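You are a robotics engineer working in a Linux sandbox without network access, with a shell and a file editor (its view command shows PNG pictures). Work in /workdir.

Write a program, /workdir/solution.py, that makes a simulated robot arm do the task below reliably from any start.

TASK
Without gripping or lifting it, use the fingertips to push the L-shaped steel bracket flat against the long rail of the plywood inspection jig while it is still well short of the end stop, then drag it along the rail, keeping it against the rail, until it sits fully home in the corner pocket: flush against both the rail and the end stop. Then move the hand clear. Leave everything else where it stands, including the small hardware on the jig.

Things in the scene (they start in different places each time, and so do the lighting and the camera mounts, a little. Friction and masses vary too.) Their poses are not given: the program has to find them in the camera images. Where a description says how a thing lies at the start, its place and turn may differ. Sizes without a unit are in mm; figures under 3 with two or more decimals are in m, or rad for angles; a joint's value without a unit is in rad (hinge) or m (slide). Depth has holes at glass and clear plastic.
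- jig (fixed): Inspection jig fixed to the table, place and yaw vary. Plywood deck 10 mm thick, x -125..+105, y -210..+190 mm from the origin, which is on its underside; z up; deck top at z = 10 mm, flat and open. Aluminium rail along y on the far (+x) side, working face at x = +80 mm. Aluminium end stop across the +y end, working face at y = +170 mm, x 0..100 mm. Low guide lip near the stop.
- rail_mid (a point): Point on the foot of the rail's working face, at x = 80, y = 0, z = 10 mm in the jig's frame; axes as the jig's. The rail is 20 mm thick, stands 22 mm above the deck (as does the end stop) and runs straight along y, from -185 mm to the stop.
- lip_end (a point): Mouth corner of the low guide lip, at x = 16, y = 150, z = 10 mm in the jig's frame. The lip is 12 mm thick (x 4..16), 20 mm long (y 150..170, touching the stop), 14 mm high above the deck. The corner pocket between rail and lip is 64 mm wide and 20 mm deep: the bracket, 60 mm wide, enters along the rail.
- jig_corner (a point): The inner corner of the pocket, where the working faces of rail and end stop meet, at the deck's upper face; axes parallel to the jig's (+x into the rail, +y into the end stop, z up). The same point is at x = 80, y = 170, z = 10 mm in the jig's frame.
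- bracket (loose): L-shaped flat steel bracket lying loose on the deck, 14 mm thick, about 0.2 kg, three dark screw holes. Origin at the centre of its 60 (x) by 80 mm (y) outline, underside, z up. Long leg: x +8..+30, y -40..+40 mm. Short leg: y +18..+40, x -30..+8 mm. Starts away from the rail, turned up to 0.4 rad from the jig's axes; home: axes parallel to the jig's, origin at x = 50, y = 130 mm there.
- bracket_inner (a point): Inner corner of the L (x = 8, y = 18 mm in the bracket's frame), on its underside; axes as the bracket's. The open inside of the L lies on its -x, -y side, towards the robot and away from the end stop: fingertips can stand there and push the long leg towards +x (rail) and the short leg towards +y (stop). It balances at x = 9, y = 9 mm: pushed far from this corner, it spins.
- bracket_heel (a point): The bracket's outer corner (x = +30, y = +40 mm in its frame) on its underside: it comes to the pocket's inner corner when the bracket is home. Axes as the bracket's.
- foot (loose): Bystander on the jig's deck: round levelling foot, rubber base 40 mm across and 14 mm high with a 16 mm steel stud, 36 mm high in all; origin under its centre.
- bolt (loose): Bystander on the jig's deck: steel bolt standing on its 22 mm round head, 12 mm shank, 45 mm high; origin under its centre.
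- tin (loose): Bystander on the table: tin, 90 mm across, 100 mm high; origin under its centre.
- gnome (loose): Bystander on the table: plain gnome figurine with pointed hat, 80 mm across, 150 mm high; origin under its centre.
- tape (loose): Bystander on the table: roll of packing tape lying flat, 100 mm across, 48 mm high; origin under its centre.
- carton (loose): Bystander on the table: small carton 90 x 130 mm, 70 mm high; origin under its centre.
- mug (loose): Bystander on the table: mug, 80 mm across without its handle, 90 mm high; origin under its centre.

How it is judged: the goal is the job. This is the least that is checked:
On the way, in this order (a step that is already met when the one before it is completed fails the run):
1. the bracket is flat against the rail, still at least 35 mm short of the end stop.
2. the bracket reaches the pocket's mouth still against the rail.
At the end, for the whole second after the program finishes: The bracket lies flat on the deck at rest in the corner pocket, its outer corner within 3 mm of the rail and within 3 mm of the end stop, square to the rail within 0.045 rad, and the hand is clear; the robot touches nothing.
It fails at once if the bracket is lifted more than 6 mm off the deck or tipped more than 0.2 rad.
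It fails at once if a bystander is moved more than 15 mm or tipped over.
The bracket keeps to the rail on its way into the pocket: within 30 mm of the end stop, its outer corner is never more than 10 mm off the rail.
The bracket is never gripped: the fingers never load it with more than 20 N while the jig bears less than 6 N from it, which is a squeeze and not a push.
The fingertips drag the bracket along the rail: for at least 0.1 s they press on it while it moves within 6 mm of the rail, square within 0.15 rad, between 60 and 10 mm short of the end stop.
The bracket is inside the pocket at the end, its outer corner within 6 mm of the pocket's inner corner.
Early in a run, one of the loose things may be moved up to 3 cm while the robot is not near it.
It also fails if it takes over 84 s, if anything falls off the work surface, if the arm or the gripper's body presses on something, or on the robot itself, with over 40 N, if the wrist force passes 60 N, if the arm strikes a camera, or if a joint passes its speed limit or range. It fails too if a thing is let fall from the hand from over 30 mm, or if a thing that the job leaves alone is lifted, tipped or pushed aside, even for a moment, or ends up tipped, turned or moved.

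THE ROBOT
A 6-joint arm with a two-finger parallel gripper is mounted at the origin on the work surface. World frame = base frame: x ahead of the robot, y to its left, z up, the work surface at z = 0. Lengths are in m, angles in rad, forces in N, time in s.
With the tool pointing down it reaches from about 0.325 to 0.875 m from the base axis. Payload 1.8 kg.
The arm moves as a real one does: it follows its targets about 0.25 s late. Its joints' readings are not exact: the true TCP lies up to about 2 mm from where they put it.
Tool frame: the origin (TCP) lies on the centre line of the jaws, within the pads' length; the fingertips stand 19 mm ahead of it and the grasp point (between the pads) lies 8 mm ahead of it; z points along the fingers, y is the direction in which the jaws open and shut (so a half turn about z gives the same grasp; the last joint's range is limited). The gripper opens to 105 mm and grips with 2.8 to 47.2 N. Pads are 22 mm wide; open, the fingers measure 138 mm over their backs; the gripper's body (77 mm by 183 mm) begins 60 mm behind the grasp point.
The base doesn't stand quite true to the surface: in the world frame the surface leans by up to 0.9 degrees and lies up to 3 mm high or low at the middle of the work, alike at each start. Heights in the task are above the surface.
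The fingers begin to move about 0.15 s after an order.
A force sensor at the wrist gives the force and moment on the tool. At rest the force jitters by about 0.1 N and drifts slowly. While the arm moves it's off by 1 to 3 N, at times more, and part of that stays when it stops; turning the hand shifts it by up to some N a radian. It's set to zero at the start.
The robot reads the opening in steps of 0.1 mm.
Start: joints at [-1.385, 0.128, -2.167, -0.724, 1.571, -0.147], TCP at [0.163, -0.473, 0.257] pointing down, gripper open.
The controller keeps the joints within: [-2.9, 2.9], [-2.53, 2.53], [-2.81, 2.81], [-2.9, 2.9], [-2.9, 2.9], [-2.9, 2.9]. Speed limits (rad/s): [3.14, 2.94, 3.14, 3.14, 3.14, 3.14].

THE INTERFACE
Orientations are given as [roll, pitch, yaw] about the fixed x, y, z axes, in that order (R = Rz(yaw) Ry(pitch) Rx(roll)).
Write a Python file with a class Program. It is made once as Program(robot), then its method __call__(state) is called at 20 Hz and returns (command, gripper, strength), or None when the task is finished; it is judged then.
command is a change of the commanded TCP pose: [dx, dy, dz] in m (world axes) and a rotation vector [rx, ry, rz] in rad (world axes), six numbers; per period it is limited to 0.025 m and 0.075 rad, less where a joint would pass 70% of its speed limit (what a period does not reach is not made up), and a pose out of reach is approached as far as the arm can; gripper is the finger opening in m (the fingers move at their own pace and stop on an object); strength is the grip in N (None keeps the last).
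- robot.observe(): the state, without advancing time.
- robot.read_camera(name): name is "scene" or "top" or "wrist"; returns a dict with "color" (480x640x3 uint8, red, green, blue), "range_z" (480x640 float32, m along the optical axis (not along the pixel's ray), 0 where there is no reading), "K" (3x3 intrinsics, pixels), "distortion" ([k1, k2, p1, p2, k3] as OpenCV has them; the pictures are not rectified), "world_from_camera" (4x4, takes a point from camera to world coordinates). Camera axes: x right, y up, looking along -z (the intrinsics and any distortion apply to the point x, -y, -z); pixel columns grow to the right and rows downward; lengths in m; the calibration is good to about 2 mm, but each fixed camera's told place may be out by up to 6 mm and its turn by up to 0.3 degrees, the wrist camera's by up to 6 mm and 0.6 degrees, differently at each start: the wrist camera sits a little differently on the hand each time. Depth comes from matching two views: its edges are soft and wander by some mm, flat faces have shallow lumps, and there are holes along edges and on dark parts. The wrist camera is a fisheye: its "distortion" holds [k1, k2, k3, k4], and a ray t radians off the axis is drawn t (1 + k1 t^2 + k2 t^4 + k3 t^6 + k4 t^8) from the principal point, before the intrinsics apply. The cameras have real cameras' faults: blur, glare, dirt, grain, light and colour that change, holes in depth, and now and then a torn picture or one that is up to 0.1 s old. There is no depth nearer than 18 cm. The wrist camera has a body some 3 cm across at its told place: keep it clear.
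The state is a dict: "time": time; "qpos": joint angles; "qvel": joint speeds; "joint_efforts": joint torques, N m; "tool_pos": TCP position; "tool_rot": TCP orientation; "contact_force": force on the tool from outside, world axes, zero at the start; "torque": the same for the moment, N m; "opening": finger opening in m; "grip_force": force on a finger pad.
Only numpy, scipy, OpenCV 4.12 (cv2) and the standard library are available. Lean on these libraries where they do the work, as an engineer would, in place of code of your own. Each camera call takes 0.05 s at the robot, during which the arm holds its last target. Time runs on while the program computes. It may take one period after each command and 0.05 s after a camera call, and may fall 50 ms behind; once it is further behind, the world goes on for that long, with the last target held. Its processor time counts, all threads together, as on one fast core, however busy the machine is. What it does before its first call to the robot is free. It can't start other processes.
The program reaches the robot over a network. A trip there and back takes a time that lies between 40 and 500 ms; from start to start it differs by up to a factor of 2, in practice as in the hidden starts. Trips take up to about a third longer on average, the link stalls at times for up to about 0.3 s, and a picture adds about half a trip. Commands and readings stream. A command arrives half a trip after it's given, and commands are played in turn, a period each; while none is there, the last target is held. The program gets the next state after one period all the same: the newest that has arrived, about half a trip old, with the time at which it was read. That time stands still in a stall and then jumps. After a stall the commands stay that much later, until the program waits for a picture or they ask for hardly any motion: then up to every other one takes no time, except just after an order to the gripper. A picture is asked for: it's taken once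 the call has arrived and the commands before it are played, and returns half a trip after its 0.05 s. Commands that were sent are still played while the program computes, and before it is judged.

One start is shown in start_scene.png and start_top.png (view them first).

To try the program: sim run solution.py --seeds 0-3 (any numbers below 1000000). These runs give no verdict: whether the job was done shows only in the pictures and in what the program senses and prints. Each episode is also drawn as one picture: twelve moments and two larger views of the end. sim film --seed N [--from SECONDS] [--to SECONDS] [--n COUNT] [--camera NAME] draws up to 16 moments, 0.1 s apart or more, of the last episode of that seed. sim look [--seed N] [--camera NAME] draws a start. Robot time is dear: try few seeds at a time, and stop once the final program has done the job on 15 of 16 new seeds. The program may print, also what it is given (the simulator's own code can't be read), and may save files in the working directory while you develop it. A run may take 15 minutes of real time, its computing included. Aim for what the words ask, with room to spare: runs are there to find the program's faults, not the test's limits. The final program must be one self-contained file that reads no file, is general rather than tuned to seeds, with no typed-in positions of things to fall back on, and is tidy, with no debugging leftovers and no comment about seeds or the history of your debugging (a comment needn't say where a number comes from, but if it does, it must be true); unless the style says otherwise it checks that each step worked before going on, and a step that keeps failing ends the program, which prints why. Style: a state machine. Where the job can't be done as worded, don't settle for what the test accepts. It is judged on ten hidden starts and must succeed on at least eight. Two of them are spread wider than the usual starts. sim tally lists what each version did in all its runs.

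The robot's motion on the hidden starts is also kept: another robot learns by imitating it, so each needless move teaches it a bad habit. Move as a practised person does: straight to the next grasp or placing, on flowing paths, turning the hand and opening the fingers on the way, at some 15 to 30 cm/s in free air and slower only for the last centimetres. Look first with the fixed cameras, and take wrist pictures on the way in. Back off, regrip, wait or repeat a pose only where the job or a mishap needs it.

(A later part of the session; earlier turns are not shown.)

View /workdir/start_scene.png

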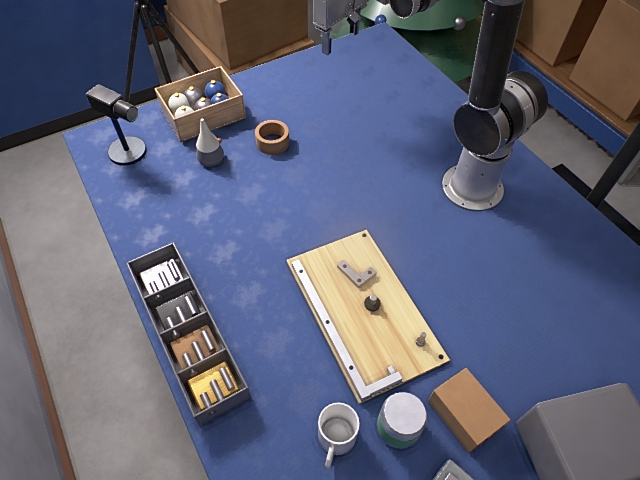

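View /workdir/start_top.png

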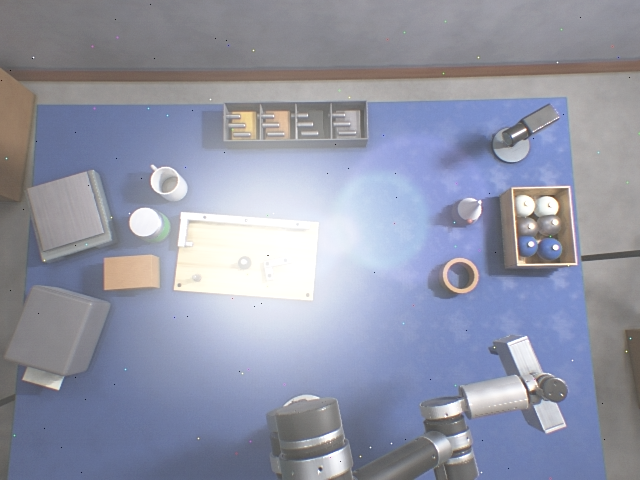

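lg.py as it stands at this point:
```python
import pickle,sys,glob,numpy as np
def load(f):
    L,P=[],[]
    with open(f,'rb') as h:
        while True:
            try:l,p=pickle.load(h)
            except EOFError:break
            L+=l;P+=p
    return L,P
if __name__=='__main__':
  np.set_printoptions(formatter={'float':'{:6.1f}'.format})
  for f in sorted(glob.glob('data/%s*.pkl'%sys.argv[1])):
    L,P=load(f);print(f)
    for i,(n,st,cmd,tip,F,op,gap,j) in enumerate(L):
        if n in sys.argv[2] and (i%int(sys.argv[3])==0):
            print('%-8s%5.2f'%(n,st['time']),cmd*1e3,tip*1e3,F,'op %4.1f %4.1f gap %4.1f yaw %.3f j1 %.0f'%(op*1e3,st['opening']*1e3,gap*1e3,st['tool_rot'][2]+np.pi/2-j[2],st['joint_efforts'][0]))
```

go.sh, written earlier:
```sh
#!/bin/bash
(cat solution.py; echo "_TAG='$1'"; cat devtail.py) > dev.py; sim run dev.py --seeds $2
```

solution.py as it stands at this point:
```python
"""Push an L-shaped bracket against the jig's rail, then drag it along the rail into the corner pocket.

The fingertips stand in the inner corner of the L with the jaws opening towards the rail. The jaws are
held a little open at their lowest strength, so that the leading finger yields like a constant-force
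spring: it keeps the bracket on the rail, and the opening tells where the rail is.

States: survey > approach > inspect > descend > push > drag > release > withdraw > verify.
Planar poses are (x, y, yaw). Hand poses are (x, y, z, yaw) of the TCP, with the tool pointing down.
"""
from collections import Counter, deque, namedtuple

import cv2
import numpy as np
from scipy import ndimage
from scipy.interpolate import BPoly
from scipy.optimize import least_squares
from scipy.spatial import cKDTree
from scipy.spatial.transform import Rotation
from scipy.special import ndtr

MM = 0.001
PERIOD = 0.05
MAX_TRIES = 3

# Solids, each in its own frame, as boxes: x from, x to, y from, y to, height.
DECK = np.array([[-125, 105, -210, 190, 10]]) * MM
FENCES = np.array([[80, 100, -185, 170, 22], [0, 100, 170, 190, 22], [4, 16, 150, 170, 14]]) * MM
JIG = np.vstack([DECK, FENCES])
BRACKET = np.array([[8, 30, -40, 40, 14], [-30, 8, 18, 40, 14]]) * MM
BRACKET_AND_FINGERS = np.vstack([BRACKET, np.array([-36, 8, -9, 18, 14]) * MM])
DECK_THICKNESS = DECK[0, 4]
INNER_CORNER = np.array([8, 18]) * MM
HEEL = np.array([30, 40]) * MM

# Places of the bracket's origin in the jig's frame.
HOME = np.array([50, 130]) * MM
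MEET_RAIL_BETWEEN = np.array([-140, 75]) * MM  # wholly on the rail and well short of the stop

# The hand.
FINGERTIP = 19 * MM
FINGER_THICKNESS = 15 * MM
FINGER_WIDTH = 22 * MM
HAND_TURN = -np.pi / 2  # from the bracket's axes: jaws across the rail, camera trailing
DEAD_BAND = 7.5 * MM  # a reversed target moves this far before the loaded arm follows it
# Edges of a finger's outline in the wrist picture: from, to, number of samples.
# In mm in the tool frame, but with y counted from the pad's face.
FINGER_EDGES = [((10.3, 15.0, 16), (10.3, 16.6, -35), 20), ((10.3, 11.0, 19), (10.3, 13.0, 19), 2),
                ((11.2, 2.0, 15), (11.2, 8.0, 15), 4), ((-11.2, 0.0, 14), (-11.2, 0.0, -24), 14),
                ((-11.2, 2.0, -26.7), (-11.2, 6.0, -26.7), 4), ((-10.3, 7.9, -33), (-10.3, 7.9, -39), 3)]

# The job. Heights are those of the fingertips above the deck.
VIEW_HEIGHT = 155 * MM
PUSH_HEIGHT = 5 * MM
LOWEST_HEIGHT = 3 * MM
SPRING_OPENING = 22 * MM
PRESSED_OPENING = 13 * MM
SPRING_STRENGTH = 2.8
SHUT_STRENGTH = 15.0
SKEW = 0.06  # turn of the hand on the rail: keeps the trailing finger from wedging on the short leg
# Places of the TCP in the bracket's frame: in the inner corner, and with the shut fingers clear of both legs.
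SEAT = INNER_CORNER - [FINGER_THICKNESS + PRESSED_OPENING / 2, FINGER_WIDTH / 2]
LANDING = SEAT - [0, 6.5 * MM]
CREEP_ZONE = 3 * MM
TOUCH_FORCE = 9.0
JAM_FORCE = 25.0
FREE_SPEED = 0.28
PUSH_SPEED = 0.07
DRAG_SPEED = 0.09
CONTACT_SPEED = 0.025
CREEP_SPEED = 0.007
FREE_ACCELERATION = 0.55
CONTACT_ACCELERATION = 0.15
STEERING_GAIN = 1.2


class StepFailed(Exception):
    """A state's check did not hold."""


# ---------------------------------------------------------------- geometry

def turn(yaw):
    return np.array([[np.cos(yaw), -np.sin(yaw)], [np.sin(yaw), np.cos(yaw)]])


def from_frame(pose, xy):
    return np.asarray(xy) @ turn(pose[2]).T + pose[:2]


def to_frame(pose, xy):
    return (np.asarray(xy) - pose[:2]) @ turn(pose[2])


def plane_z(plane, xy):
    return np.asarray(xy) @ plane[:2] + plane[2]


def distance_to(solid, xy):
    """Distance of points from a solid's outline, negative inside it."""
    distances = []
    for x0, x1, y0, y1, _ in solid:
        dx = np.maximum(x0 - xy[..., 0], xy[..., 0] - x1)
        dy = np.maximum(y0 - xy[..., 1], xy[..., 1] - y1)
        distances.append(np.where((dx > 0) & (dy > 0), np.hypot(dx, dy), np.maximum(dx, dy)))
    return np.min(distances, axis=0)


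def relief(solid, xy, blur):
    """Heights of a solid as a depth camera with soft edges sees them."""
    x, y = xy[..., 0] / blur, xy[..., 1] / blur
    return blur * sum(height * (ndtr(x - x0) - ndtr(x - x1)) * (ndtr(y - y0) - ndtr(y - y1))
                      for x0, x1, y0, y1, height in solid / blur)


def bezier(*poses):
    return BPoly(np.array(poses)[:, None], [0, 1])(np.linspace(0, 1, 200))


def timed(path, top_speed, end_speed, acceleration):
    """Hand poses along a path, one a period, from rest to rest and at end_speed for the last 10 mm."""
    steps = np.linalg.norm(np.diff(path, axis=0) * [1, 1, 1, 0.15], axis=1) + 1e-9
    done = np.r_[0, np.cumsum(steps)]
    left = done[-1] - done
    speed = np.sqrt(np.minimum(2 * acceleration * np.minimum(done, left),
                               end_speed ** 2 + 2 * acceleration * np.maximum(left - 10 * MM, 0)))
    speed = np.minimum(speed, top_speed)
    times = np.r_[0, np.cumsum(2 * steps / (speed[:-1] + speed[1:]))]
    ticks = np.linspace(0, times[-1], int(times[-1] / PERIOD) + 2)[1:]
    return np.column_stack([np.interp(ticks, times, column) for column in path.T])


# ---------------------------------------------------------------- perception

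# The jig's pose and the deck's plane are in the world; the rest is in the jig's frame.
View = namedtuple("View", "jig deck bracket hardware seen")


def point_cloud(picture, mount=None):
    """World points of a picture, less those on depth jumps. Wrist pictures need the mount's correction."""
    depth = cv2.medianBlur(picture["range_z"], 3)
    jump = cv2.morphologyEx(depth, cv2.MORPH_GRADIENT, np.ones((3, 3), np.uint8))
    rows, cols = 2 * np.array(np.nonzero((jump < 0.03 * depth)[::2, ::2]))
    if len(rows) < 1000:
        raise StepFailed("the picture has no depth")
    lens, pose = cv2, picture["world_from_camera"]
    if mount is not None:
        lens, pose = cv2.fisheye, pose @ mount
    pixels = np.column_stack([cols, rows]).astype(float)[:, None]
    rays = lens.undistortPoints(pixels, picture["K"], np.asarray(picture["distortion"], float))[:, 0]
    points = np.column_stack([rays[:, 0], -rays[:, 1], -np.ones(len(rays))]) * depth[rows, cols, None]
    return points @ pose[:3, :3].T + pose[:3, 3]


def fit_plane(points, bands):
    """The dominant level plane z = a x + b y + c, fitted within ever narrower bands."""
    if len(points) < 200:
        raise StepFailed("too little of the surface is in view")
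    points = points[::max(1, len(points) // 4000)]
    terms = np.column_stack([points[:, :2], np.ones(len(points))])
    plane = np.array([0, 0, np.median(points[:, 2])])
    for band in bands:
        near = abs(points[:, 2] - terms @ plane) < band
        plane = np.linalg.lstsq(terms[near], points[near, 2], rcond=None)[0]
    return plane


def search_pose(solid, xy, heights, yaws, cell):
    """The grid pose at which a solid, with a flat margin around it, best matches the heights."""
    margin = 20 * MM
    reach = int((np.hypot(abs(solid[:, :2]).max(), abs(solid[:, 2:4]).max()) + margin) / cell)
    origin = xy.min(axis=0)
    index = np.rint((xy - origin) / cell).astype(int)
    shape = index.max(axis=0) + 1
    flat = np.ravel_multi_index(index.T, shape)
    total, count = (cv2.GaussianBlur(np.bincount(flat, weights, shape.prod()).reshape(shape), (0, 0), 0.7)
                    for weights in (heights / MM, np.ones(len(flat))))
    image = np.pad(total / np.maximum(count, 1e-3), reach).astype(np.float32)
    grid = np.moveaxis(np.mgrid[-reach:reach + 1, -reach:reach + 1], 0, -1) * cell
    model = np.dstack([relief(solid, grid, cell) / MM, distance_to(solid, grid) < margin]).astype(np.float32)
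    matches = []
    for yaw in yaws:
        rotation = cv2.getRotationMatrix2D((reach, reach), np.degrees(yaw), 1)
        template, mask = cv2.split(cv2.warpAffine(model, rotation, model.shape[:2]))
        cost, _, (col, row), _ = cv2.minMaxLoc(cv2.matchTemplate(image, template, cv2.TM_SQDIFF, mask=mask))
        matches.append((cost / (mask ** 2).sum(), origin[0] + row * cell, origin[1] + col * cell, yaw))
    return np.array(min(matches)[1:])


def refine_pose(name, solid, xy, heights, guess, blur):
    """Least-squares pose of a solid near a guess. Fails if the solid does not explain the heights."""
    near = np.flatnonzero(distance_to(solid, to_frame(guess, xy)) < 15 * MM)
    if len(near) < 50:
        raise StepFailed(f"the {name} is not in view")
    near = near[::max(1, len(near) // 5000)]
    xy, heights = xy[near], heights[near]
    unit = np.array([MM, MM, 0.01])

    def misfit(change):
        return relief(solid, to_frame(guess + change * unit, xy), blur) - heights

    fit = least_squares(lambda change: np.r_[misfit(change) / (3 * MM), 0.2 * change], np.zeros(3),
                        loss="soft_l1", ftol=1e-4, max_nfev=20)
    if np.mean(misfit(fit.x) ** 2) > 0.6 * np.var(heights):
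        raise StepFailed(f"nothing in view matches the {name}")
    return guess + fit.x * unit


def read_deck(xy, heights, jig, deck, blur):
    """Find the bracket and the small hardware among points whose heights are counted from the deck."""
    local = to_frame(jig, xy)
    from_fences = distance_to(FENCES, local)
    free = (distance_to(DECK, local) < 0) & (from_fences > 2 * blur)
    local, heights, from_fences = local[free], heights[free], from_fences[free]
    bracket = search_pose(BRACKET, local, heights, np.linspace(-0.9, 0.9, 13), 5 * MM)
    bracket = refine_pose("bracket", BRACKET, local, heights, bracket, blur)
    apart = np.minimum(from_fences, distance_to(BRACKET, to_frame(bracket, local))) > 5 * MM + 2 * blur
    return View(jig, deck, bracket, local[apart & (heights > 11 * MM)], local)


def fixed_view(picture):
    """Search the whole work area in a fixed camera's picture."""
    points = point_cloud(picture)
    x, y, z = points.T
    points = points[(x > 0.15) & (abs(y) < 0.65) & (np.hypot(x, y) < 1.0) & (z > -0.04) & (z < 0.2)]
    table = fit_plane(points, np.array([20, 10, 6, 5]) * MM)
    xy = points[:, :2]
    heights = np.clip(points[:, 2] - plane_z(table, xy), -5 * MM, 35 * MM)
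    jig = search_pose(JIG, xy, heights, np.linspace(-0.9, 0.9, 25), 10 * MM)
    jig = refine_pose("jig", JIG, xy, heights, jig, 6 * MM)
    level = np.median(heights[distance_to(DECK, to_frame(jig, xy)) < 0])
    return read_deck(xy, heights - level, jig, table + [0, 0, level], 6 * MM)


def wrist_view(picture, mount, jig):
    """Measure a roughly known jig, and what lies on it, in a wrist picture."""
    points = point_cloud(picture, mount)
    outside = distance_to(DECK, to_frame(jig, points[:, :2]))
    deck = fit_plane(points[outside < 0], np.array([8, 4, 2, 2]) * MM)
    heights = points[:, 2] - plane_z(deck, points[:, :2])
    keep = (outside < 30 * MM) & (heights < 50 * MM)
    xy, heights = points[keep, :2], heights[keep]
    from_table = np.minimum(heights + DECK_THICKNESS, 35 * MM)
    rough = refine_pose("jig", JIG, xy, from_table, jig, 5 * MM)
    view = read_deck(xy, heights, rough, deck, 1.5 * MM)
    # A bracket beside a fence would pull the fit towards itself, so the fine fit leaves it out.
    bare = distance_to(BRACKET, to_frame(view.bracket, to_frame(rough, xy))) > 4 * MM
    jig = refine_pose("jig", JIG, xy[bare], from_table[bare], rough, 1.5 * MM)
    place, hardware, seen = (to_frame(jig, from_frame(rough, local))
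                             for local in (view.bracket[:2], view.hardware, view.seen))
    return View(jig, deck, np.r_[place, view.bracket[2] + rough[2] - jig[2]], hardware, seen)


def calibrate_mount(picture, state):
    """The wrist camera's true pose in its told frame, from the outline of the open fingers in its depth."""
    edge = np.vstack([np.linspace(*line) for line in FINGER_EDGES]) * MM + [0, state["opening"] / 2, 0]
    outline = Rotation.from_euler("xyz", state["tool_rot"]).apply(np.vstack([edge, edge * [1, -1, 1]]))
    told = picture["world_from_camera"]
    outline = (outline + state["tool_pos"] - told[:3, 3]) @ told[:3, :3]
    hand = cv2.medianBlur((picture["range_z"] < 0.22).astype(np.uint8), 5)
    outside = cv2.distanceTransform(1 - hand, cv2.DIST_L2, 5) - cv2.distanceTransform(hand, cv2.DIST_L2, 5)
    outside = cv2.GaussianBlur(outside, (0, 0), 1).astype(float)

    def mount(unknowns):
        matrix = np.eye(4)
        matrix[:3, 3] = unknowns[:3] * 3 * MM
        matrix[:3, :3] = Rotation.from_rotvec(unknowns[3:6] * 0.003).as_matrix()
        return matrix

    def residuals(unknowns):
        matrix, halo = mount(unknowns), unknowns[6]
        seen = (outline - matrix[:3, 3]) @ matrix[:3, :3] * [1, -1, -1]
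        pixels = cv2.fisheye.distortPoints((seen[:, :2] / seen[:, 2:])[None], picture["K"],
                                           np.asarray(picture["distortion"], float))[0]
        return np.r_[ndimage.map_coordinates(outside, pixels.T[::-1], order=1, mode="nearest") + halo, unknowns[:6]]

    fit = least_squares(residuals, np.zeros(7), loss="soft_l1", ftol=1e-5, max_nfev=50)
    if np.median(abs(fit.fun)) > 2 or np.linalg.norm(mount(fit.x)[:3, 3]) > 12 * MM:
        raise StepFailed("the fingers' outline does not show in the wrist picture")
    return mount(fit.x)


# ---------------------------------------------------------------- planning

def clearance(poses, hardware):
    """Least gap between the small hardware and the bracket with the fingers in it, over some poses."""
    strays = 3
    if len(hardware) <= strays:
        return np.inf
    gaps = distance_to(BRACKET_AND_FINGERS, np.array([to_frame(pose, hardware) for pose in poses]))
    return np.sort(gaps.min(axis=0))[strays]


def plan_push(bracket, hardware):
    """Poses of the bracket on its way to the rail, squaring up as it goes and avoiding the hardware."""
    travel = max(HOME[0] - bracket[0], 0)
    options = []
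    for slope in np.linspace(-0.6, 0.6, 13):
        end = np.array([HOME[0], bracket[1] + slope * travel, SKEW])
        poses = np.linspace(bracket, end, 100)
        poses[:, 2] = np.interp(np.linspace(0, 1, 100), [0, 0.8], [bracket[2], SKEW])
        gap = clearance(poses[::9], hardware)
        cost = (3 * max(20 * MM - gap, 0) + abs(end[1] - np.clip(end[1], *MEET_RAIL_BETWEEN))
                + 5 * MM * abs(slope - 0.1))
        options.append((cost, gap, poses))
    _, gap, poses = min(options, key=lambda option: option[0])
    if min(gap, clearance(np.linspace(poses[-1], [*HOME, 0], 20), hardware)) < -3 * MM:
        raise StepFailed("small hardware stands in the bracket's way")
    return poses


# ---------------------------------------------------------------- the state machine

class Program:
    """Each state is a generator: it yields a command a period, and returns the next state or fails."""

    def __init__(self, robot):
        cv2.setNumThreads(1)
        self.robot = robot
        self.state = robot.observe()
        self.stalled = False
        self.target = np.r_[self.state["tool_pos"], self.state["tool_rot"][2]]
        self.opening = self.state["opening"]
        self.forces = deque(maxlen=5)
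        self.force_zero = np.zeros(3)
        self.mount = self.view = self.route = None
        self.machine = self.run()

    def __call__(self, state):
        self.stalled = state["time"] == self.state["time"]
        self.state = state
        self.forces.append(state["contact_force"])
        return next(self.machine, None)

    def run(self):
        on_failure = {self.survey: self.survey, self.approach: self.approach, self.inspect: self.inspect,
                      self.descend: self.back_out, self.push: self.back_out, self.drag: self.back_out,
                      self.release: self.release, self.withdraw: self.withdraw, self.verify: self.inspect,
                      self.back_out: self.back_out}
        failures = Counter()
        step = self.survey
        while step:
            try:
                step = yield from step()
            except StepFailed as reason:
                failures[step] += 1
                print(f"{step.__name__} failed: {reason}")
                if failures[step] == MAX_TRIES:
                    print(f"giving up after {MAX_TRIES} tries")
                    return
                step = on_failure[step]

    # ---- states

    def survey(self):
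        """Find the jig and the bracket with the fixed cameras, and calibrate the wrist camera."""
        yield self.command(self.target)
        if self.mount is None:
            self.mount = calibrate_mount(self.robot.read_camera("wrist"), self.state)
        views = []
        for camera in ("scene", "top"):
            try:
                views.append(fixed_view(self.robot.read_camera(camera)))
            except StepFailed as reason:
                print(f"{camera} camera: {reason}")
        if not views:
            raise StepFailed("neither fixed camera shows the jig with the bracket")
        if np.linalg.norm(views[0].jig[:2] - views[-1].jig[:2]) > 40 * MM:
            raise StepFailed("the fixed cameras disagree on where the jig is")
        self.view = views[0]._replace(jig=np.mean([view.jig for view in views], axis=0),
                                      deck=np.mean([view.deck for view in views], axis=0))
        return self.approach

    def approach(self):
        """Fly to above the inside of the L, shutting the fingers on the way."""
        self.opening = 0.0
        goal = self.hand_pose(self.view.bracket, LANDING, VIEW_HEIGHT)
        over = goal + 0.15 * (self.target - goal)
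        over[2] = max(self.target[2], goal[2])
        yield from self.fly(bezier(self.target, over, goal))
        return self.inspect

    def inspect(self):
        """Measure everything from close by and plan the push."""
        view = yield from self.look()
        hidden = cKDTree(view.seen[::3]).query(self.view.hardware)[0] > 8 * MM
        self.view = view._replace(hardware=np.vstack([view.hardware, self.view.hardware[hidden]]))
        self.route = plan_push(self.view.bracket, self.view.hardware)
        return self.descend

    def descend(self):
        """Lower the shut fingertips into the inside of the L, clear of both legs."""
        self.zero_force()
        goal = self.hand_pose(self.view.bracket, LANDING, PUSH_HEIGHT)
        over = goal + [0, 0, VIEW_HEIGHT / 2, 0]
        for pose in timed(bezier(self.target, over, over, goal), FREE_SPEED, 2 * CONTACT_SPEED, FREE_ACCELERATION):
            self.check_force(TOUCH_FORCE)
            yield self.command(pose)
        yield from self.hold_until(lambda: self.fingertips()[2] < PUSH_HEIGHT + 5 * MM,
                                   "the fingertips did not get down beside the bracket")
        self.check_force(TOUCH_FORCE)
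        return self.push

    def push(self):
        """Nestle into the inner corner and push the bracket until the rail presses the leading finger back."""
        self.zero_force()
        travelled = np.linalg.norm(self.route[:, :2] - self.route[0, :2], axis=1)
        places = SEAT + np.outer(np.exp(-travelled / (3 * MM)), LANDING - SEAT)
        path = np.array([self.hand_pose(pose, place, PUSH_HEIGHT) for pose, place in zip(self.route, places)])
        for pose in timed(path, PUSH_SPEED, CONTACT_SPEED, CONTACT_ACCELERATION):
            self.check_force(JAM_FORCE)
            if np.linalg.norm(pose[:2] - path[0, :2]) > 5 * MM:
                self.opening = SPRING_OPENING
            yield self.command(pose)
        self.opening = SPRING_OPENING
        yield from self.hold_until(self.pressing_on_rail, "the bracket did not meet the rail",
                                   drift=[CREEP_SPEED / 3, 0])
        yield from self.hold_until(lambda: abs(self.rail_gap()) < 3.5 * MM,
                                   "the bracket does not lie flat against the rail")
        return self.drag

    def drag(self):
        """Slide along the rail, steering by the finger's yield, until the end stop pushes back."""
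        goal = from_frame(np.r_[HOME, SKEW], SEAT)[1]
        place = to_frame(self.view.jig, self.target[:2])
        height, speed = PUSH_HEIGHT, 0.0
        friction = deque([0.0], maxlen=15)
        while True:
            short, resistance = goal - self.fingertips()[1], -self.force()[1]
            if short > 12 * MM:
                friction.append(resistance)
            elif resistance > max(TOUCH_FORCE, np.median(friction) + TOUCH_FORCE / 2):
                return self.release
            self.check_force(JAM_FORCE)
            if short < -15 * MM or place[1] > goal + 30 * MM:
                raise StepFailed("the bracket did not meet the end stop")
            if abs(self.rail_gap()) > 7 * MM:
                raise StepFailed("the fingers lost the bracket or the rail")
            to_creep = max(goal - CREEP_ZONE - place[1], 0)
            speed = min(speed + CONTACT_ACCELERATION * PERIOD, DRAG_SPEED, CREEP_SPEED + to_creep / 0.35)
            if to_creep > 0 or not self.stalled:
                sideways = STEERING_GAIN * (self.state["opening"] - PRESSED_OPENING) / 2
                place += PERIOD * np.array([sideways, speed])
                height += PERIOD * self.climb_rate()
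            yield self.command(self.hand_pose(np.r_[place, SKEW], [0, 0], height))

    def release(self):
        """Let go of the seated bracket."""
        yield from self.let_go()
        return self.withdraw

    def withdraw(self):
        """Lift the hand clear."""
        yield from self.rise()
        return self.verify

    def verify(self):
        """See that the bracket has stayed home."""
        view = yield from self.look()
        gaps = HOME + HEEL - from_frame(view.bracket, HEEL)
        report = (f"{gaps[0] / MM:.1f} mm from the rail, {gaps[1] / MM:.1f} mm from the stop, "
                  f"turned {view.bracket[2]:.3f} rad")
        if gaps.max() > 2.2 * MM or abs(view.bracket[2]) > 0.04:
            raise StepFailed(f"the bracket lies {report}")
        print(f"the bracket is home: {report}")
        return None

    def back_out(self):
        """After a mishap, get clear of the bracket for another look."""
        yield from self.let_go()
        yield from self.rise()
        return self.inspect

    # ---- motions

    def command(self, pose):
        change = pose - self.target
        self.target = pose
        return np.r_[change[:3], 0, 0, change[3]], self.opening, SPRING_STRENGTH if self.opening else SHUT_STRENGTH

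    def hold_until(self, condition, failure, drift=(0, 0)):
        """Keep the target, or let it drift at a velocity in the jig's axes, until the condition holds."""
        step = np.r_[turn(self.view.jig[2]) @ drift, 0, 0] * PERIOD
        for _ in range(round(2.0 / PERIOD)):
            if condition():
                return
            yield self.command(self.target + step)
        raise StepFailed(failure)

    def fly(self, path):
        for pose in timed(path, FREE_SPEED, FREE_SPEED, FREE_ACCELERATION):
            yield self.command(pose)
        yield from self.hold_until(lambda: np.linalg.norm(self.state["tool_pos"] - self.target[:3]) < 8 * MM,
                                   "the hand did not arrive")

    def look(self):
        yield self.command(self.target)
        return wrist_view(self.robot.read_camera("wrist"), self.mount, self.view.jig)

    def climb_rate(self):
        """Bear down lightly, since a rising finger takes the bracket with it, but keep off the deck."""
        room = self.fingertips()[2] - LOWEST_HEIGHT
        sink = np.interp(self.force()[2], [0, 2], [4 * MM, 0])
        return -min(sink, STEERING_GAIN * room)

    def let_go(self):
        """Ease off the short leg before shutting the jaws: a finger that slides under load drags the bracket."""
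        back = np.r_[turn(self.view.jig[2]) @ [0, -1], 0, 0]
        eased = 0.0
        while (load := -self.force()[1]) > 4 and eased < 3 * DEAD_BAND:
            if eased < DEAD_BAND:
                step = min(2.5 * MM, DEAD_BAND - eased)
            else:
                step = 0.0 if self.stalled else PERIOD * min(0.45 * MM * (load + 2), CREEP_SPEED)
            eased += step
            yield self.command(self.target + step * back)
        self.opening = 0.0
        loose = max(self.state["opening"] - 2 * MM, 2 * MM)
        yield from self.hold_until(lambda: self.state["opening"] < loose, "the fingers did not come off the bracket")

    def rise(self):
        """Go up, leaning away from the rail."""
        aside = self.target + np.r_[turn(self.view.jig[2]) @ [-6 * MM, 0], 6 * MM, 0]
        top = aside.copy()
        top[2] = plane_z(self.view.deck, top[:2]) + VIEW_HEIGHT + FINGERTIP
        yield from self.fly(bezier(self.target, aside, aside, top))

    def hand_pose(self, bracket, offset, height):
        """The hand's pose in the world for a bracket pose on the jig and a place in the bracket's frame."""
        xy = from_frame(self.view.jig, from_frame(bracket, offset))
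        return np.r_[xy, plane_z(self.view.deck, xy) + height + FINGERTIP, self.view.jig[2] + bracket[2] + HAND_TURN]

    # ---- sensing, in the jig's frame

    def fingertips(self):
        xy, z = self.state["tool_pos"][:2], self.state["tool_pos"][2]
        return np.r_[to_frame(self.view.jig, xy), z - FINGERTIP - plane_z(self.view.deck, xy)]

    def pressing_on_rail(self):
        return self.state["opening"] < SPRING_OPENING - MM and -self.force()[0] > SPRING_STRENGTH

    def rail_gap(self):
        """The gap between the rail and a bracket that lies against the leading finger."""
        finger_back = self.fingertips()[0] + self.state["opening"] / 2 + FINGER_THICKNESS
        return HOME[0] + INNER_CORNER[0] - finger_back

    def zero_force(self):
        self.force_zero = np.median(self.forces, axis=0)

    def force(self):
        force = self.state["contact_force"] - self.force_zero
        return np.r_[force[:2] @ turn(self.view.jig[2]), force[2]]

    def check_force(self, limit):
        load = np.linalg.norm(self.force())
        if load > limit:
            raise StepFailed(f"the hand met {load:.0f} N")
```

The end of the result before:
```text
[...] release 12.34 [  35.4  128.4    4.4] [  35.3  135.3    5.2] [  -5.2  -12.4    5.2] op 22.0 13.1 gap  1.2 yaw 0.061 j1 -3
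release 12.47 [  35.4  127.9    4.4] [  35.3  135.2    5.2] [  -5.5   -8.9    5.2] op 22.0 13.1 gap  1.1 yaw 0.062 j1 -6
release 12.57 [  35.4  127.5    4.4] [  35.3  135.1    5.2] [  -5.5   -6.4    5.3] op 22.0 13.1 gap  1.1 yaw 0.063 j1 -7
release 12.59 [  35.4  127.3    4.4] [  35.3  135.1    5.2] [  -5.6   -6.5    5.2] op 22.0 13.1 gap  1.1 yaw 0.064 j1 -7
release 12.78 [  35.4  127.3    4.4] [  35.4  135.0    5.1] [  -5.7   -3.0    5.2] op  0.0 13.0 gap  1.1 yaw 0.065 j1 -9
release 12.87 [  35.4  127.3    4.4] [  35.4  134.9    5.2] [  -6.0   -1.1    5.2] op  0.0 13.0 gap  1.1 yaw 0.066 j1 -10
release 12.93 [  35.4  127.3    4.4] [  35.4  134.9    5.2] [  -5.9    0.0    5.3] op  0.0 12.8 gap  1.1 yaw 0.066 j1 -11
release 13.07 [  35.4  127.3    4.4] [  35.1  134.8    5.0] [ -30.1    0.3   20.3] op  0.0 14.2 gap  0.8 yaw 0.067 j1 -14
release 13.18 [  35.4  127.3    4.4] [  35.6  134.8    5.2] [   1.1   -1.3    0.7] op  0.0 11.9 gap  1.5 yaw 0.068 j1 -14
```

```bash
cd /workdir; cat > kin.py <<'E'
from lg import *
from scipy.optimize import least_squares
from scipy.spatial.transform import Rotation as R
import solution as S
np.set_printoptions(formatter={'float':'{:6.1f}'.format},linewidth=200)
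A=[x[1] for f in glob.glob('data/[ab]_*') for x in load(f)[0]][::3]
Q=np.array([s['qpos'] for s in A]);P=np.array([s['tool_pos'] for s in A])
def fk(q,p):
    a=q[...,1];b=a-q[...,2];c=b-q[...,3]
    r=p[0];z=p[1]
    for k,t in enumerate((a,b,c)):
        r=r+p[2+2*k]*np.sin(t)+p[3+2*k]*np.cos(t);z=z+p[2+2*k]*np.cos(t)-p[3+2*k]*np.sin(t)
    w=p[8]+p[9]*(q[...,4]-np.pi/2)
    return np.stack([r*np.cos(q[...,0])-w*np.sin(q[...,0]),r*np.sin(q[...,0])+w*np.cos(q[...,0]),z],-1)
s=least_squares(lambda p:(fk(Q,p)-P).ravel(),np.full(10,.1));p=s.x;print(p*1e3,s.fun.std()*1e3, np.median(Q[:,1]-Q[:,2]-Q[:,3]))
c0=np.median(Q[:,1]-Q[:,2]-Q[:,3])
for f in sys.argv[1:]:
    L,_=load('data/%s.pkl'%f);print(f);q0=None;T=[]
    for i,(n,st,cmd,tip,F,op,gap,j) in enumerate(L):
        T.append(np.r_[S.from_frame(j,cmd[:2]),cmd[2]-tip[2]+st['tool_pos'][2]])
        if n=='drag' and i%3==0:
            q=st['qpos'];t=np.mean(T[-11:-6],0)
            qc=least_squares(lambda x:np.r_[fk(np.r_[x,np.pi/2],p)-t,x[1]-x[2]-x[3]-c0],q[:4]).x
            if q0 is None:q0=q;print(q*1e3)
            print('%5.2f'%st['time'],cmd*1e3,tip*1e3,F,'%4.1f'%(st['opening']*1e3),'q',(q-q0)[1:4]*1e3,'err',(q[:4]-qc)[1:]*1e3,'tau',st['joint_efforts'][1:4])
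E
python3 kin.py b_52545 b_51562
```

```text
[ 206.4   85.1  393.5    3.2  324.9   10.8   -5.8    0.7   73.1  197.2] 0.6452227999556867 4.081179613062263
b_52545
[-202.6  832.5 -2071.5 -1332.4 1570.6 1163.4]
 9.42 [  37.2 -127.5    5.0] [  34.0 -130.6    5.8] [  -5.0   -1.3    4.4] 16.3 q [   0.0    0.0    0.0] err [  -5.4   -7.8 -152.8] tau [ -11.1   15.7   -0.7]
 9.53 [  37.3 -121.9    5.0] [  35.2 -130.5    5.8] [  -5.3   -1.0    4.7] 13.9 q [   0.8    4.0    3.1] err [  -5.0   -5.7 -148.3] tau [ -11.2   15.7   -0.7]
 9.68 [  37.3 -112.9    5.0] [  36.0 -130.4    5.8] [  -5.3   -1.5    4.8] 12.4 q [   1.3    6.4    5.1] err [  -4.8   -4.1 -145.6] tau [ -11.0   15.8   -0.7]
 9.86 [  37.1 -100.5    5.0] [  36.6 -129.5    5.8] [  -4.9   -4.5    4.0] 11.2 q [   1.6    7.6    5.9] err [  -4.2   -1.7 -145.9] tau [ -11.5   15.0   -0.8]
 9.98 [  36.9  -87.0    5.0] [  37.2 -126.6    5.9] [  -4.9   -4.6    3.1] 10.0 q [   1.6    7.6    5.9] err [  -3.5    2.5 -149.4] tau [ -12.9   11.7   -1.6]
10.14 [  36.4  -73.5    5.0] [  38.6 -119.7    5.9] [  -4.7   -3.4    2.1]  7.2 q [   1.7    7.6    5.9] err [  -2.3    8.9 -154.6] tau [ -16.0    3.7   -3.6]
10.29 [  35.7  -60.0    4.9] [  39.7 -109.8    5.5] [  -4.7   -4.1    7.0]  4.9 q [   1.6    5.9    5.8] err [  -1.0   14.9 -161.0] tau [ -19.8   -1.7   -6.3]
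10.46 [  35.0  -46.5    4.9] [  40.0  -96.2    5.3] [  -4.9   -5.2    7.9]  4.3 q [   1.5   -1.4   -2.4] err [   0.0   15.0 -175.5] tau [ -24.0   -2.2   -5.1]
10.59 [  34.2  -33.0    4.9] [  39.9  -84.5    5.1] [  -4.7   -6.1   10.3]  4.4 q [   1.5   -7.6   -9.0] err [   0.8   16.0 -188.4] tau [ -26.6   -2.8   -4.7]
10.77 [  33.5  -19.5    4.9] [  39.4  -68.8    4.7] [  -4.7   -7.1   11.6]  5.3 q [   1.4  -15.5  -17.3] err [   1.4   14.6 -202.7] tau [ -29.9   -3.3   -4.2]
10.92 [  32.8   -6.0    4.9] [  38.7  -55.3    4.3] [  -5.2   -7.0   12.7]  6.6 q [   1.4  -21.9  -23.5] err [   2.0   14.1 -214.0] tau [ -32.5   -3.5   -4.0]
11.02 [  32.3    7.5    4.9] [  38.2  -46.3    4.1] [  -4.5   -6.6   12.9]  7.6 q [   1.4  -25.7  -27.1] err [   2.5   15.0 -221.9] tau [ -33.9   -3.7   -3.9]
11.02 [  31.8   21.0    4.9] [  38.2  -46.3    4.1] [  -4.5   -6.6   12.9]  7.6 q [   1.4  -25.7  -27.1] err [   2.7   18.4 -225.2] tau [ -33.9   -3.7   -3.9]
11.33 [  31.6   34.5    4.9] [  36.6  -17.9    3.5] [  -4.8   -7.4   14.1] 10.7 q [   1.4  -34.7  -35.2] err [   2.7   11.5 -235.2] tau [ -36.2   -3.5   -3.8]
11.53 [  31.5   48.0    4.9] [  36.1   -8.0    3.5] [  -3.9   -7.7   13.4] 11.8 q [   1.3  -36.7  -36.9] err [   2.7   10.3 -237.7] tau [ -36.4   -3.6   -3.8]
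11.66 [  31.4   61.5    4.9] [  35.7    1.0    3.4] [  -4.2   -7.5   13.2] 12.5 q [   1.4  -37.6  -37.6] err [   2.3    8.7 -238.2] tau [ -36.0   -3.4   -3.9]
11.82 [  31.4   75.0    4.9] [  35.0   15.3    3.3] [  -4.9   -6.8   11.3] 13.7 q [   1.4  -38.2  -37.7] err [   1.7    5.7 -236.6] tau [ -34.8   -2.6   -4.0]
11.96 [  31.6   88.5    4.9] [  34.4   27.4    3.3] [  -4.2   -4.8    7.1] 15.0 q [   1.5  -38.3  -37.5] err [   1.0    2.0 -233.6] tau [ -33.0   -0.2   -3.6]
12.12 [  31.9  102.0    4.9] [  33.2   42.0    3.3] [  -4.8   -3.0    2.8] 17.3 q [   1.6  -38.4  -37.4] err [   0.1   -3.1 -229.5] tau [ -30.0    4.7   -2.4]
12.26 [  32.4  114.2    4.8] [  31.8   55.0    3.2] [  -5.4   -3.5    2.1] 20.0 q [   1.6  -38.5  -36.8] err [  -1.1   -9.4 -223.8] tau [ -26.7   11.1   -1.5]
12.43 [  33.2  122.1    4.8] [  30.4   70.3    3.3] [   0.5   -2.0   -1.3] 22.0 q [   1.7  -36.3  -33.7] err [  -2.6  -15.0 -214.5] tau [ -27.6   15.0   -1.0]
12.56 [  34.0  127.1    4.7] [  30.6   82.7    3.9] [  -0.6   -1.5   -2.0] 22.0 q [   1.7  -30.4  -28.7] err [  -4.5  -18.4 -202.1] tau [ -28.7   15.6   -1.2]
12.72 [  34.8  130.3    4.4] [  30.7   97.8    4.6] [  -4.1   -2.6   -2.3] 22.0 q [   1.8  -22.1  -20.6] err [  -6.4  -19.2 -186.7] tau [ -25.4   17.9   -2.0]
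12.87 [  35.6  132.3    4.0] [  31.3  109.4    5.5] [  -4.3   -3.1   -2.4] 20.8 q [   1.8  -13.8  -13.6] err [  -8.2  -18.5 -174.1] tau [ -19.6   18.5   -2.2]
13.02 [  36.1  133.5    3.5] [  32.5  118.7    6.6] [  -4.6   -3.2   -2.8] 18.4 q [   1.8   -5.3   -7.2] err [ -10.0  -16.0 -163.5] tau [ -13.7   18.6   -2.3]
13.17 [  36.5  134.6    2.9] [  33.5  124.9    7.3] [  -4.6   -2.3   -2.4] 16.2 q [   2.4    1.8   -2.2] err [ -11.3  -13.8 -155.6] tau [ -13.4   18.5   -2.2]
13.32 [  36.7  135.6    2.3] [  34.2  128.9    6.8] [  -4.7   -1.9   -2.2] 14.9 q [   4.8    7.4    1.7] err [ -11.2  -12.0 -150.1] tau [ -14.9   18.5   -2.2]
13.46 [  36.8  136.7    1.7] [  34.9  131.3    6.4] [  -5.1   -2.4   -2.0] 13.4 q [   6.7   11.8    4.1] err [ -11.6  -10.5 -147.1] tau [ -14.5   18.5   -2.2]
13.62 [  36.7  137.7    1.1] [  35.6  133.0    5.9] [  -4.7   -2.5   -1.6] 12.0 q [   8.8   15.5    5.6] err [ -11.6   -9.0 -145.6] tau [ -14.6   18.5   -2.2]
13.73 [  36.6  138.8    0.6] [  36.0  134.0    5.6] [  -5.2   -2.2   -1.9] 11.3 q [  10.4   17.7    5.9] err [ -12.0   -8.5 -145.5] tau [ -14.6   18.4   -2.2]
13.92 [  36.4  139.8    0.2] [  36.4  135.1    4.9] [  -4.5   -6.0   -0.6] 10.3 q [  12.9   20.3    6.1] err [ -11.5   -7.2 -146.0] tau [ -14.3   18.2   -2.2]
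14.03 [  36.1  140.9   -0.1] [  36.9  135.3    4.6] [  -4.8   -8.8    0.6]  9.4 q [  14.2   21.9    6.0] err [ -11.9   -6.5 -146.8] tau [ -13.5   17.8   -2.4]
b_51562
[-488.8  819.1 -2085.7 -1333.3 1570.4 1132.9]
 7.60 [  36.8 -131.4    5.0] [  31.8 -132.7    5.7] [  -6.4   -0.7    3.4] 20.4 q [   0.0    0.0    0.0] err [  -5.9   -9.2 -153.7] tau [ -11.3   16.2   -0.7]
 7.75 [  37.1 -128.0    5.0] [  34.4 -132.6    5.7] [  -6.2   -0.6    2.7] 15.2 q [   1.7    8.2    6.6] err [  -5.2   -6.5 -142.5] tau [ -11.8   15.9   -0.9]
 7.88 [  37.2 -121.3    5.0] [  35.5 -132.5    5.7] [  -5.9   -0.8    3.0] 13.0 q [   2.5   11.8    9.4] err [  -4.7   -4.4 -138.5] tau [ -11.7   16.0   -0.9]
 8.04 [  37.1 -111.1    5.0] [  36.2 -132.2    5.7] [  -6.0   -1.6    2.5] 11.5 q [   2.9   13.9   11.0] err [  -4.2   -2.6 -136.7] tau [ -11.8   15.8   -1.0]
 8.16 [  36.9  -98.0    5.0] [  36.6 -130.6    5.7] [  -6.1   -1.9    2.4] 10.7 q [   3.0   14.0   11.0] err [  -3.7    0.2 -138.9] tau [ -12.3   14.5   -1.3]
 8.35 [  36.5  -84.5    4.8] [  38.1 -124.5    5.7] [  -5.9   -1.5    0.9]  7.7 q [   3.0   13.9   11.2] err [  -2.5    6.1 -143.5] tau [ -15.5    5.9   -3.5]
 8.48 [  35.9  -71.0    4.5] [  39.6 -117.1    5.7] [  -6.0   -1.7    2.0]  4.8 q [   3.0   13.4   11.1] err [  -1.0   13.8 -150.4] tau [ -19.0   -1.1   -6.0]
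 8.65 [  35.1  -57.5    4.5] [  39.6 -104.3    5.1] [  -5.4   -1.9    4.3]  4.6 q [   2.9    5.3    4.0] err [   0.2   14.9 -165.2] tau [ -23.2   -1.3   -6.0]
 8.80 [  34.4  -44.0    4.5] [  39.1  -91.0    4.4] [  -5.5   -1.6    4.8]  5.5 q [   2.9   -3.7   -4.0] err [   0.8   14.7 -181.5] tau [ -24.8   -1.3   -6.0]
 8.93 [  33.8  -30.5    4.5] [  38.5  -79.0    3.9] [  -5.6   -2.3    5.5]  6.6 q [   2.9  -11.7  -11.4] err [   1.2   15.3 -197.0] tau [ -26.8   -1.3   -6.0]
 9.10 [  33.3  -17.0    4.5] [  37.5  -63.9    3.2] [  -7.0   -2.7    4.9]  8.5 q [   2.9  -21.1  -19.7] err [   2.0   13.6 -212.3] tau [ -29.8   -1.3   -6.0]
 9.25 [  33.0   -3.5    4.5] [  36.7  -50.3    2.7] [  -6.0   -2.6    4.9] 10.2 q [   2.9  -28.6  -26.3] err [   2.6   12.7 -224.9] tau [ -32.0   -1.3   -6.0]
 9.28 [  32.8   10.0    4.6] [  36.5  -47.3    2.6] [  -6.5   -2.7    5.2] 10.4 q [   2.9  -30.1  -27.7] err [   2.8   16.2 -231.1] tau [ -32.3   -1.3   -5.9]
 9.53 [  32.7   23.5    4.7] [  35.7  -24.8    2.4] [  -5.9   -2.9    5.2] 11.9 q [   2.9  -38.7  -36.7] err [   2.8   11.1 -243.6] tau [ -33.8   -1.7   -5.6]
 9.70 [  32.6   37.0    4.8] [  35.3  -12.2    2.4] [  -5.6   -2.5    6.9] 12.6 q [   2.9  -42.0  -39.8] err [   2.8   10.0 -248.8] tau [ -34.0   -1.6   -5.6]
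 9.85 [  32.6   50.5    4.9] [  35.1   -0.7    2.4] [  -5.8   -3.0    6.4] 13.2 q [   2.8  -43.8  -41.5] err [   2.6    8.9 -251.4] tau [ -33.8   -1.5   -5.7]
10.00 [  32.7   64.0    5.0] [  34.8   12.4    2.4] [  -6.3   -2.5    5.5] 13.8 q [   2.9  -44.8  -41.9] err [   2.2    7.3 -251.6] tau [ -33.1   -1.1   -5.9]
10.13 [  32.8   77.5    5.1] [  34.4   24.4    2.4] [  -5.7   -1.3    2.4] 14.3 q [   3.0  -45.0  -41.8] err [   2.0    5.3 -250.1] tau [ -32.0   -0.1   -5.7]
10.30 [  33.0   91.0    5.2] [  33.7   39.7    2.5] [  -6.4   -0.9   -2.4] 15.7 q [   3.0  -45.1  -41.7] err [   1.4    2.1 -247.6] tau [ -29.9    3.4   -5.0]
10.44 [  33.3  104.5    5.3] [  32.9   52.6    2.7] [  -6.8   -0.3   -1.7] 17.3 q [   3.1  -45.1  -41.7] err [   0.6   -2.1 -244.1] tau [ -27.4    8.1   -3.8]
10.59 [  33.8  116.0    5.3] [  31.7   66.1    2.9] [  -6.1   -1.1   -1.8] 19.7 q [   3.0  -45.2  -41.7] err [  -0.5   -7.7 -239.6] tau [ -24.2   15.0   -2.1]
10.74 [  34.5  123.3    5.3] [  30.7   79.7    3.0] [  -6.0   -0.3   -2.1] 21.5 q [   3.1  -42.8  -38.4] err [  -1.9  -12.4 -230.8] tau [ -21.2   17.9   -2.1]
10.90 [  35.2  127.9    5.2] [  31.3   93.9    3.9] [  -6.9   -1.0   -2.0] 20.3 q [   3.1  -35.5  -32.6] err [  -3.4  -13.2 -218.4] tau [ -15.7   18.0   -2.1]
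11.03 [  35.8  130.7    4.9] [  32.0  105.4    4.9] [  -6.3   -0.4   -0.9] 18.7 q [   3.1  -28.5  -27.1] err [  -5.2  -14.0 -206.8] tau [ -10.7   18.0   -2.1]
11.20 [  36.2  132.5    4.6] [  32.6  116.6    5.0] [  -5.9   -0.8   -2.0] 17.4 q [   4.8  -20.0  -20.6] err [  -5.1  -12.0 -195.6] tau [ -14.1   18.0   -2.1]
11.35 [  36.5  133.7    4.2] [  33.2  123.3    4.8] [  -5.8   -0.8   -2.1] 16.3 q [   6.7  -13.5  -15.8] err [  -5.1  -10.5 -187.6] tau [ -14.0   18.0   -2.1]
11.48 [  36.8  134.8    3.9] [  33.7  127.3    4.6] [  -6.3   -0.7   -1.9] 15.1 q [   8.1   -9.0  -12.7] err [  -5.6   -9.6 -182.8] tau [ -13.9   18.0   -2.1]
11.65 [  36.9  135.8    3.7] [  34.3  130.4    4.3] [  -5.8   -0.8   -1.7] 13.9 q [   9.9   -4.8  -10.4] err [  -5.6   -8.0 -179.7] tau [ -14.1   18.0   -2.1]
11.77 [  36.9  136.9    3.5] [  34.7  131.9    4.1] [  -6.4   -1.0   -1.9] 13.2 q [  11.1   -2.6   -9.4] err [  -5.9   -7.7 -178.2] tau [ -14.1   18.0   -2.1]
11.93 [  36.9  137.9    3.3] [  35.0  133.3    3.8] [  -6.1   -1.0   -1.8] 12.5 q [  12.6   -0.3   -8.5] err [  -5.6   -6.9 -177.1] tau [ -14.1   18.0   -2.1]
12.10 [  36.8  139.0    3.2] [  35.3  134.6    3.4] [  -6.0   -0.7   -1.7] 12.0 q [  14.0    1.5   -8.1] err [  -5.2   -6.3 -176.5] tau [ -14.2   18.0   -2.1]
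12.25 [  36.7  140.0    3.2] [  35.3  135.6    3.2] [  -5.8   -0.8   -1.8] 11.9 q [  14.9    2.7   -7.8] err [  -5.1   -6.0 -176.0] tau [ -14.3   18.0   -2.1]
12.39 [  36.6  141.1    3.2] [  35.5  136.2    3.1] [  -5.7   -5.6   -1.2] 11.5 q [  15.5    3.7   -7.7] err [  -5.0   -5.8 -175.8] tau [ -14.1   17.9   -2.0]
12.55 [  36.4  142.1    3.2] [  35.7  136.3    3.0] [  -5.7   -8.2   -1.2] 11.0 q [  16.1    4.4   -7.8] err [  -4.8   -5.5 -175.6] tau [ -13.9   17.8   -2.0]
```

```bash
cd /workdir; cat > ed.py <<'E'
s=open('solution.py').read()
def rep(a,b):
    global s
    assert s.count(a)==1,(a,s.count(a)); s=s.replace(a,b)
def between(a,b,new):
    global s
    i=s.index(a);j=s.index(b,i);s=s[:i]+new+s[j:]
def save(): open('solution.py','w').write(s)
E
python3 - <<'E'
from ed import *
rep("SHUT_STRENGTH = 15.0\n","");rep(" if self.opening else SHUT_STRENGTH","")
rep("DEAD_BAND = 7.5 * MM  # a reversed target moves this far before the loaded arm follows it\n",
"""# In contact, a joint that reverses stands still until its target has crossed a dead band.
SWING_DEAD_BAND = 7.5 * MM  # about the base axis
REACH_DEAD_BAND = np.array([-4.5, 1.5]) * MM  # outwards and upwards, from reaching out to drawing in
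""")
rep("eased < 3 * DEAD_BAND","eased < 3 * SWING_DEAD_BAND");rep("if eased < DEAD_BAND","if eased < SWING_DEAD_BAND");rep("MM, DEAD_BAND - eased","MM, SWING_DEAD_BAND - eased")
rep("height, speed = PUSH_HEIGHT, 0.0","height, speed, taken_up = PUSH_HEIGHT, 0.0, np.zeros(4)")
rep("""            yield self.command(self.hand_pose(np.r_[place, SKEW], [0, 0], height))
""","""            pose = self.hand_pose(np.r_[place, SKEW], [0, 0], height)
            taken_up += 0.25 * (reach_offset(pose, turn(self.view.jig[2])[:, 1]) - taken_up)
            yield self.command(pose + taken_up)
""")
rep("# ---------------------------------------------------------------- the state",'''def reach_offset(pose, heading):
    """The shift of a hand target that takes up the dead band while the heading draws the arm in."""
    outwards = pose[:2] / np.linalg.norm(pose[:2])
    drawing_in = np.interp(outwards @ heading, [-0.06, 0], [1, 0])
    return drawing_in * np.r_[REACH_DEAD_BAND[0] * outwards, REACH_DEAD_BAND[1], 0]


# ---------------------------------------------------------------- the state''')
rep("np.linspace(-0.9, 0.9, 13)","np.linspace(-1.2, 1.2, 17)")
save()
E
./go.sh c 8,5,9,14; python3 sm.py c
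cat > q.py <<'E'
from lg import *
src=open('solution.py').read().replace("    if np.mean(misfit(fit.x) ** 2) >","    print('%s %.2f'%(name[0],np.mean(misfit(fit.x) ** 2)/np.var(heights)),end=' ')\n    if np.mean(misfit(fit.x) ** 2) >").replace("    if np.median(abs(fit.fun))","    print('m %.2f'%np.median(abs(fit.fun)),end=' ')\n    if np.median(abs(fit.fun))")
exec(src)
for f in sorted(glob.glob('data/%s_*.pkl'%sys.argv[1])):
    L,P=load(f);print(f[5:-4],end=' ');m=calibrate_mount(P[0][1],P[0][2])
    for n,c,_ in P[1:]:
        print('|',n,end=' ')
        try:
            if n!='wrist': v=fixed_view(c)
            else: wrist_view(c,m,v.jig)
        except StepFailed as e: print('FAIL',end=' ')
    print()
E
python3 q.py '[abc]'
```

```text
seed 8: ran (19.56 s, 0.43 s of it while the program computed)
  peaks (forces smoothed over 0.04 s; joint_speed as a share of its limit): {'wrist_N': 19.33, 'joint_speed': 0.32}
  printed:
    id c_52545
    the bracket is home: 0.0 mm from the rail, 1.9 mm from the stop, turned -0.011 rad
seed 5: ran (17.55 s, 0.4 s of it while the program computed)
  peaks (forces smoothed over 0.04 s; joint_speed as a share of its limit): {'wrist_N': 17.92, 'joint_speed': 0.32}
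  printed:
    top camera: nothing in view matches the bracket
    id c_51562
    the bracket is home: -0.3 mm from the rail, 2.2 mm from the stop, turned -0.014 rad
seed 9: ran (17.32 s, 0.44 s of it while the program computed)
  peaks (forces smoothed over 0.04 s; joint_speed as a share of its limit): {'wrist_N': 14.89, 'joint_speed': 0.19}
  printed:
    id c_60712
    the bracket is home: -0.1 mm from the rail, 0.8 mm from the stop, turned -0.008 rad
seed 14: ran (17.38 s, 0.45 s of it while the program computed)
  peaks (forces smoothed over 0.04 s; joint_speed as a share of its limit): {'wrist_N': 17.68, 'joint_speed': 0.26}
  printed:
    id c_50321
    the bracket is home: 0.0 mm from the rail, 0.6 mm from the stop, turned 0.015 rad
seed 5 drawn, picture: /workdir/pics/film_18_5.png
seed 8 drawn, picture: /workdir/pics/film_18_8.png
seed 9 drawn, picture: /workdir/pics/film_18_9.png
seed 14 drawn, picture: /workdir/pics/film_18_14.png
4 run
c_50321 deck 7.8 6.7 jig-coarse [ 2.5 -4.  -3.9] br [ -71.5 -141.6  190.7] moved [array([-1.9,  1.2]), array([ 3.6, -0.9])] clear 69 end [array([ 0.3,  0.3, 17.8])]
   push 2.6s z 5.7..6.7 F2   drag 4.8s z 2.5..5.9 F10 y0 -124 rise 0.1 Fz0.4 op 11..16 gap 0.9..1.5 Fy~-2.5   release 1.3s z 2.5..2.6 F18 ystop 136.5
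   top nothing in view matches the bracket
c_51562 deck 8.9 8.0 jig-coarse [ 1.6  2.3 -6.5] br [  13.7 -141.5 -175.9] moved [array([ 0.9, -0.3])] clear 88 end [array([ -0.1,   2.1, -13.8])]
   push 1.6s z 5.4..6.8 F1   drag 5.0s z 2.6..5.7 F10 y0 -133 rise 2.5 Fz-2.8 op 9..16 gap 1.0..1.5 Fy~-1.2   release 1.5s z 2.7..2.8 F18 ystop 136.6
c_52545 deck 7.2 5.2 jig-coarse [-4.5  4.6  2.2] br [ -82.8 -148.6 -425.7] moved [array([ 3.8, -4.3]), array([3. , 2.3])] clear inf end [array([  0.1,   1.5, -11. ])]
   push 3.1s z 3.4..9.1 F7   drag 4.8s z 3.0..5.8 F15 y0 -130 rise 0.5 Fz-3.1 op 11..15 gap 0.9..1.1 Fy~-3.2   release 1.8s z 3.0..3.1 F20 ystop 135.3
c_60712 deck 8.6 8.3 jig-coarse [-0.9 -1.5  3.6] br [ -21.4 -119.4  407.8] moved [array([2.6, 6.1]), array([0.4, 3.5])] clear 50 end [array([ -0.4,   1.2, -11. ])]
   push 2.2s z 4.9..6.3 F6   drag 4.7s z 2.3..5.7 F10 y0 -107 rise 2.1 Fz-2.9 op 11..18 gap 0.0..0.4 Fy~-2.4   release 1.4s z 3.5..4.3 F16 ystop 136.6
a_52545 m 0.65 | scene j 0.32 b 0.22 | top j 0.33 b 0.21 | wrist j 0.33 b 0.04 j 0.05 | wrist j 0.25 b 0.04 j 0.11 | wrist j 0.26 b 0.04 j 0.14 | wrist j 0.27 b 0.03 j 0.14 | wrist j 0.26 b 0.03 j 0.13 | wrist j 0.26 b 0.04 j 0.14 | wrist j 0.26 b 0.04 j 0.14 
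a_59046 m 0.76 | scene j 0.31 b 0.23 | top j 0.35 b 0.18 | wrist j 0.27 b 0.04 j 0.12 | wrist j 0.18 b 0.04 j 0.06 
b_51562 m 0.53 | scene j 0.40 b 0.22 | top j 0.37 b 0.71 FAIL | wrist j 0.31 b 0.05 j 0.12 | wrist j 0.28 b 0.03 j 0.15 
b_52545 m 0.65 | scene j 0.32 b 0.22 | top j 0.33 b 0.21 | wrist j 0.33 b 0.04 j 0.05 | wrist j 0.26 b 0.04 j 0.15 
b_57882 m 0.95 | scene j 0.31 b 0.20 | top j 0.36 b 0.44 | wrist j 0.31 b 0.05 j 0.15 | wrist j 0.20 b 0.04 j 0.07 
b_59780 m 0.61 | scene j 0.30 b 0.24 | top j 0.37 b 0.14 | wrist j 0.23 b 0.05 j 0.07 | wrist j 0.21 b 0.04 j 0.07 
c_50321 m 0.51 | scene j 0.32 b 0.32 | top j 0.31 b 0.43 | wrist j 0.34 b 0.04 j 0.15 | wrist j 0.26 b 0.05 j 0.15 
c_51562 m 0.53 | scene j 0.40 b 0.22 | top j 0.37 b 0.71 FAIL | wrist j 0.31 b 0.04 j 0.12 | wrist j 0.27 b 0.03 j 0.15 
c_52545 m 0.65 | scene j 0.32 b 0.22 | top j 0.33 b 0.21 | wrist j 0.33 b 0.04 j 0.06 | wrist j 0.27 b 0.04 j 0.15 
c_60712 m 0.69 | scene j 0.26 b 0.30 | top j 0.37 b 0.26 | wrist j 0.22 b 0.04 j 0.04 | wrist j 0.26 b 0.04 j 0.15
```

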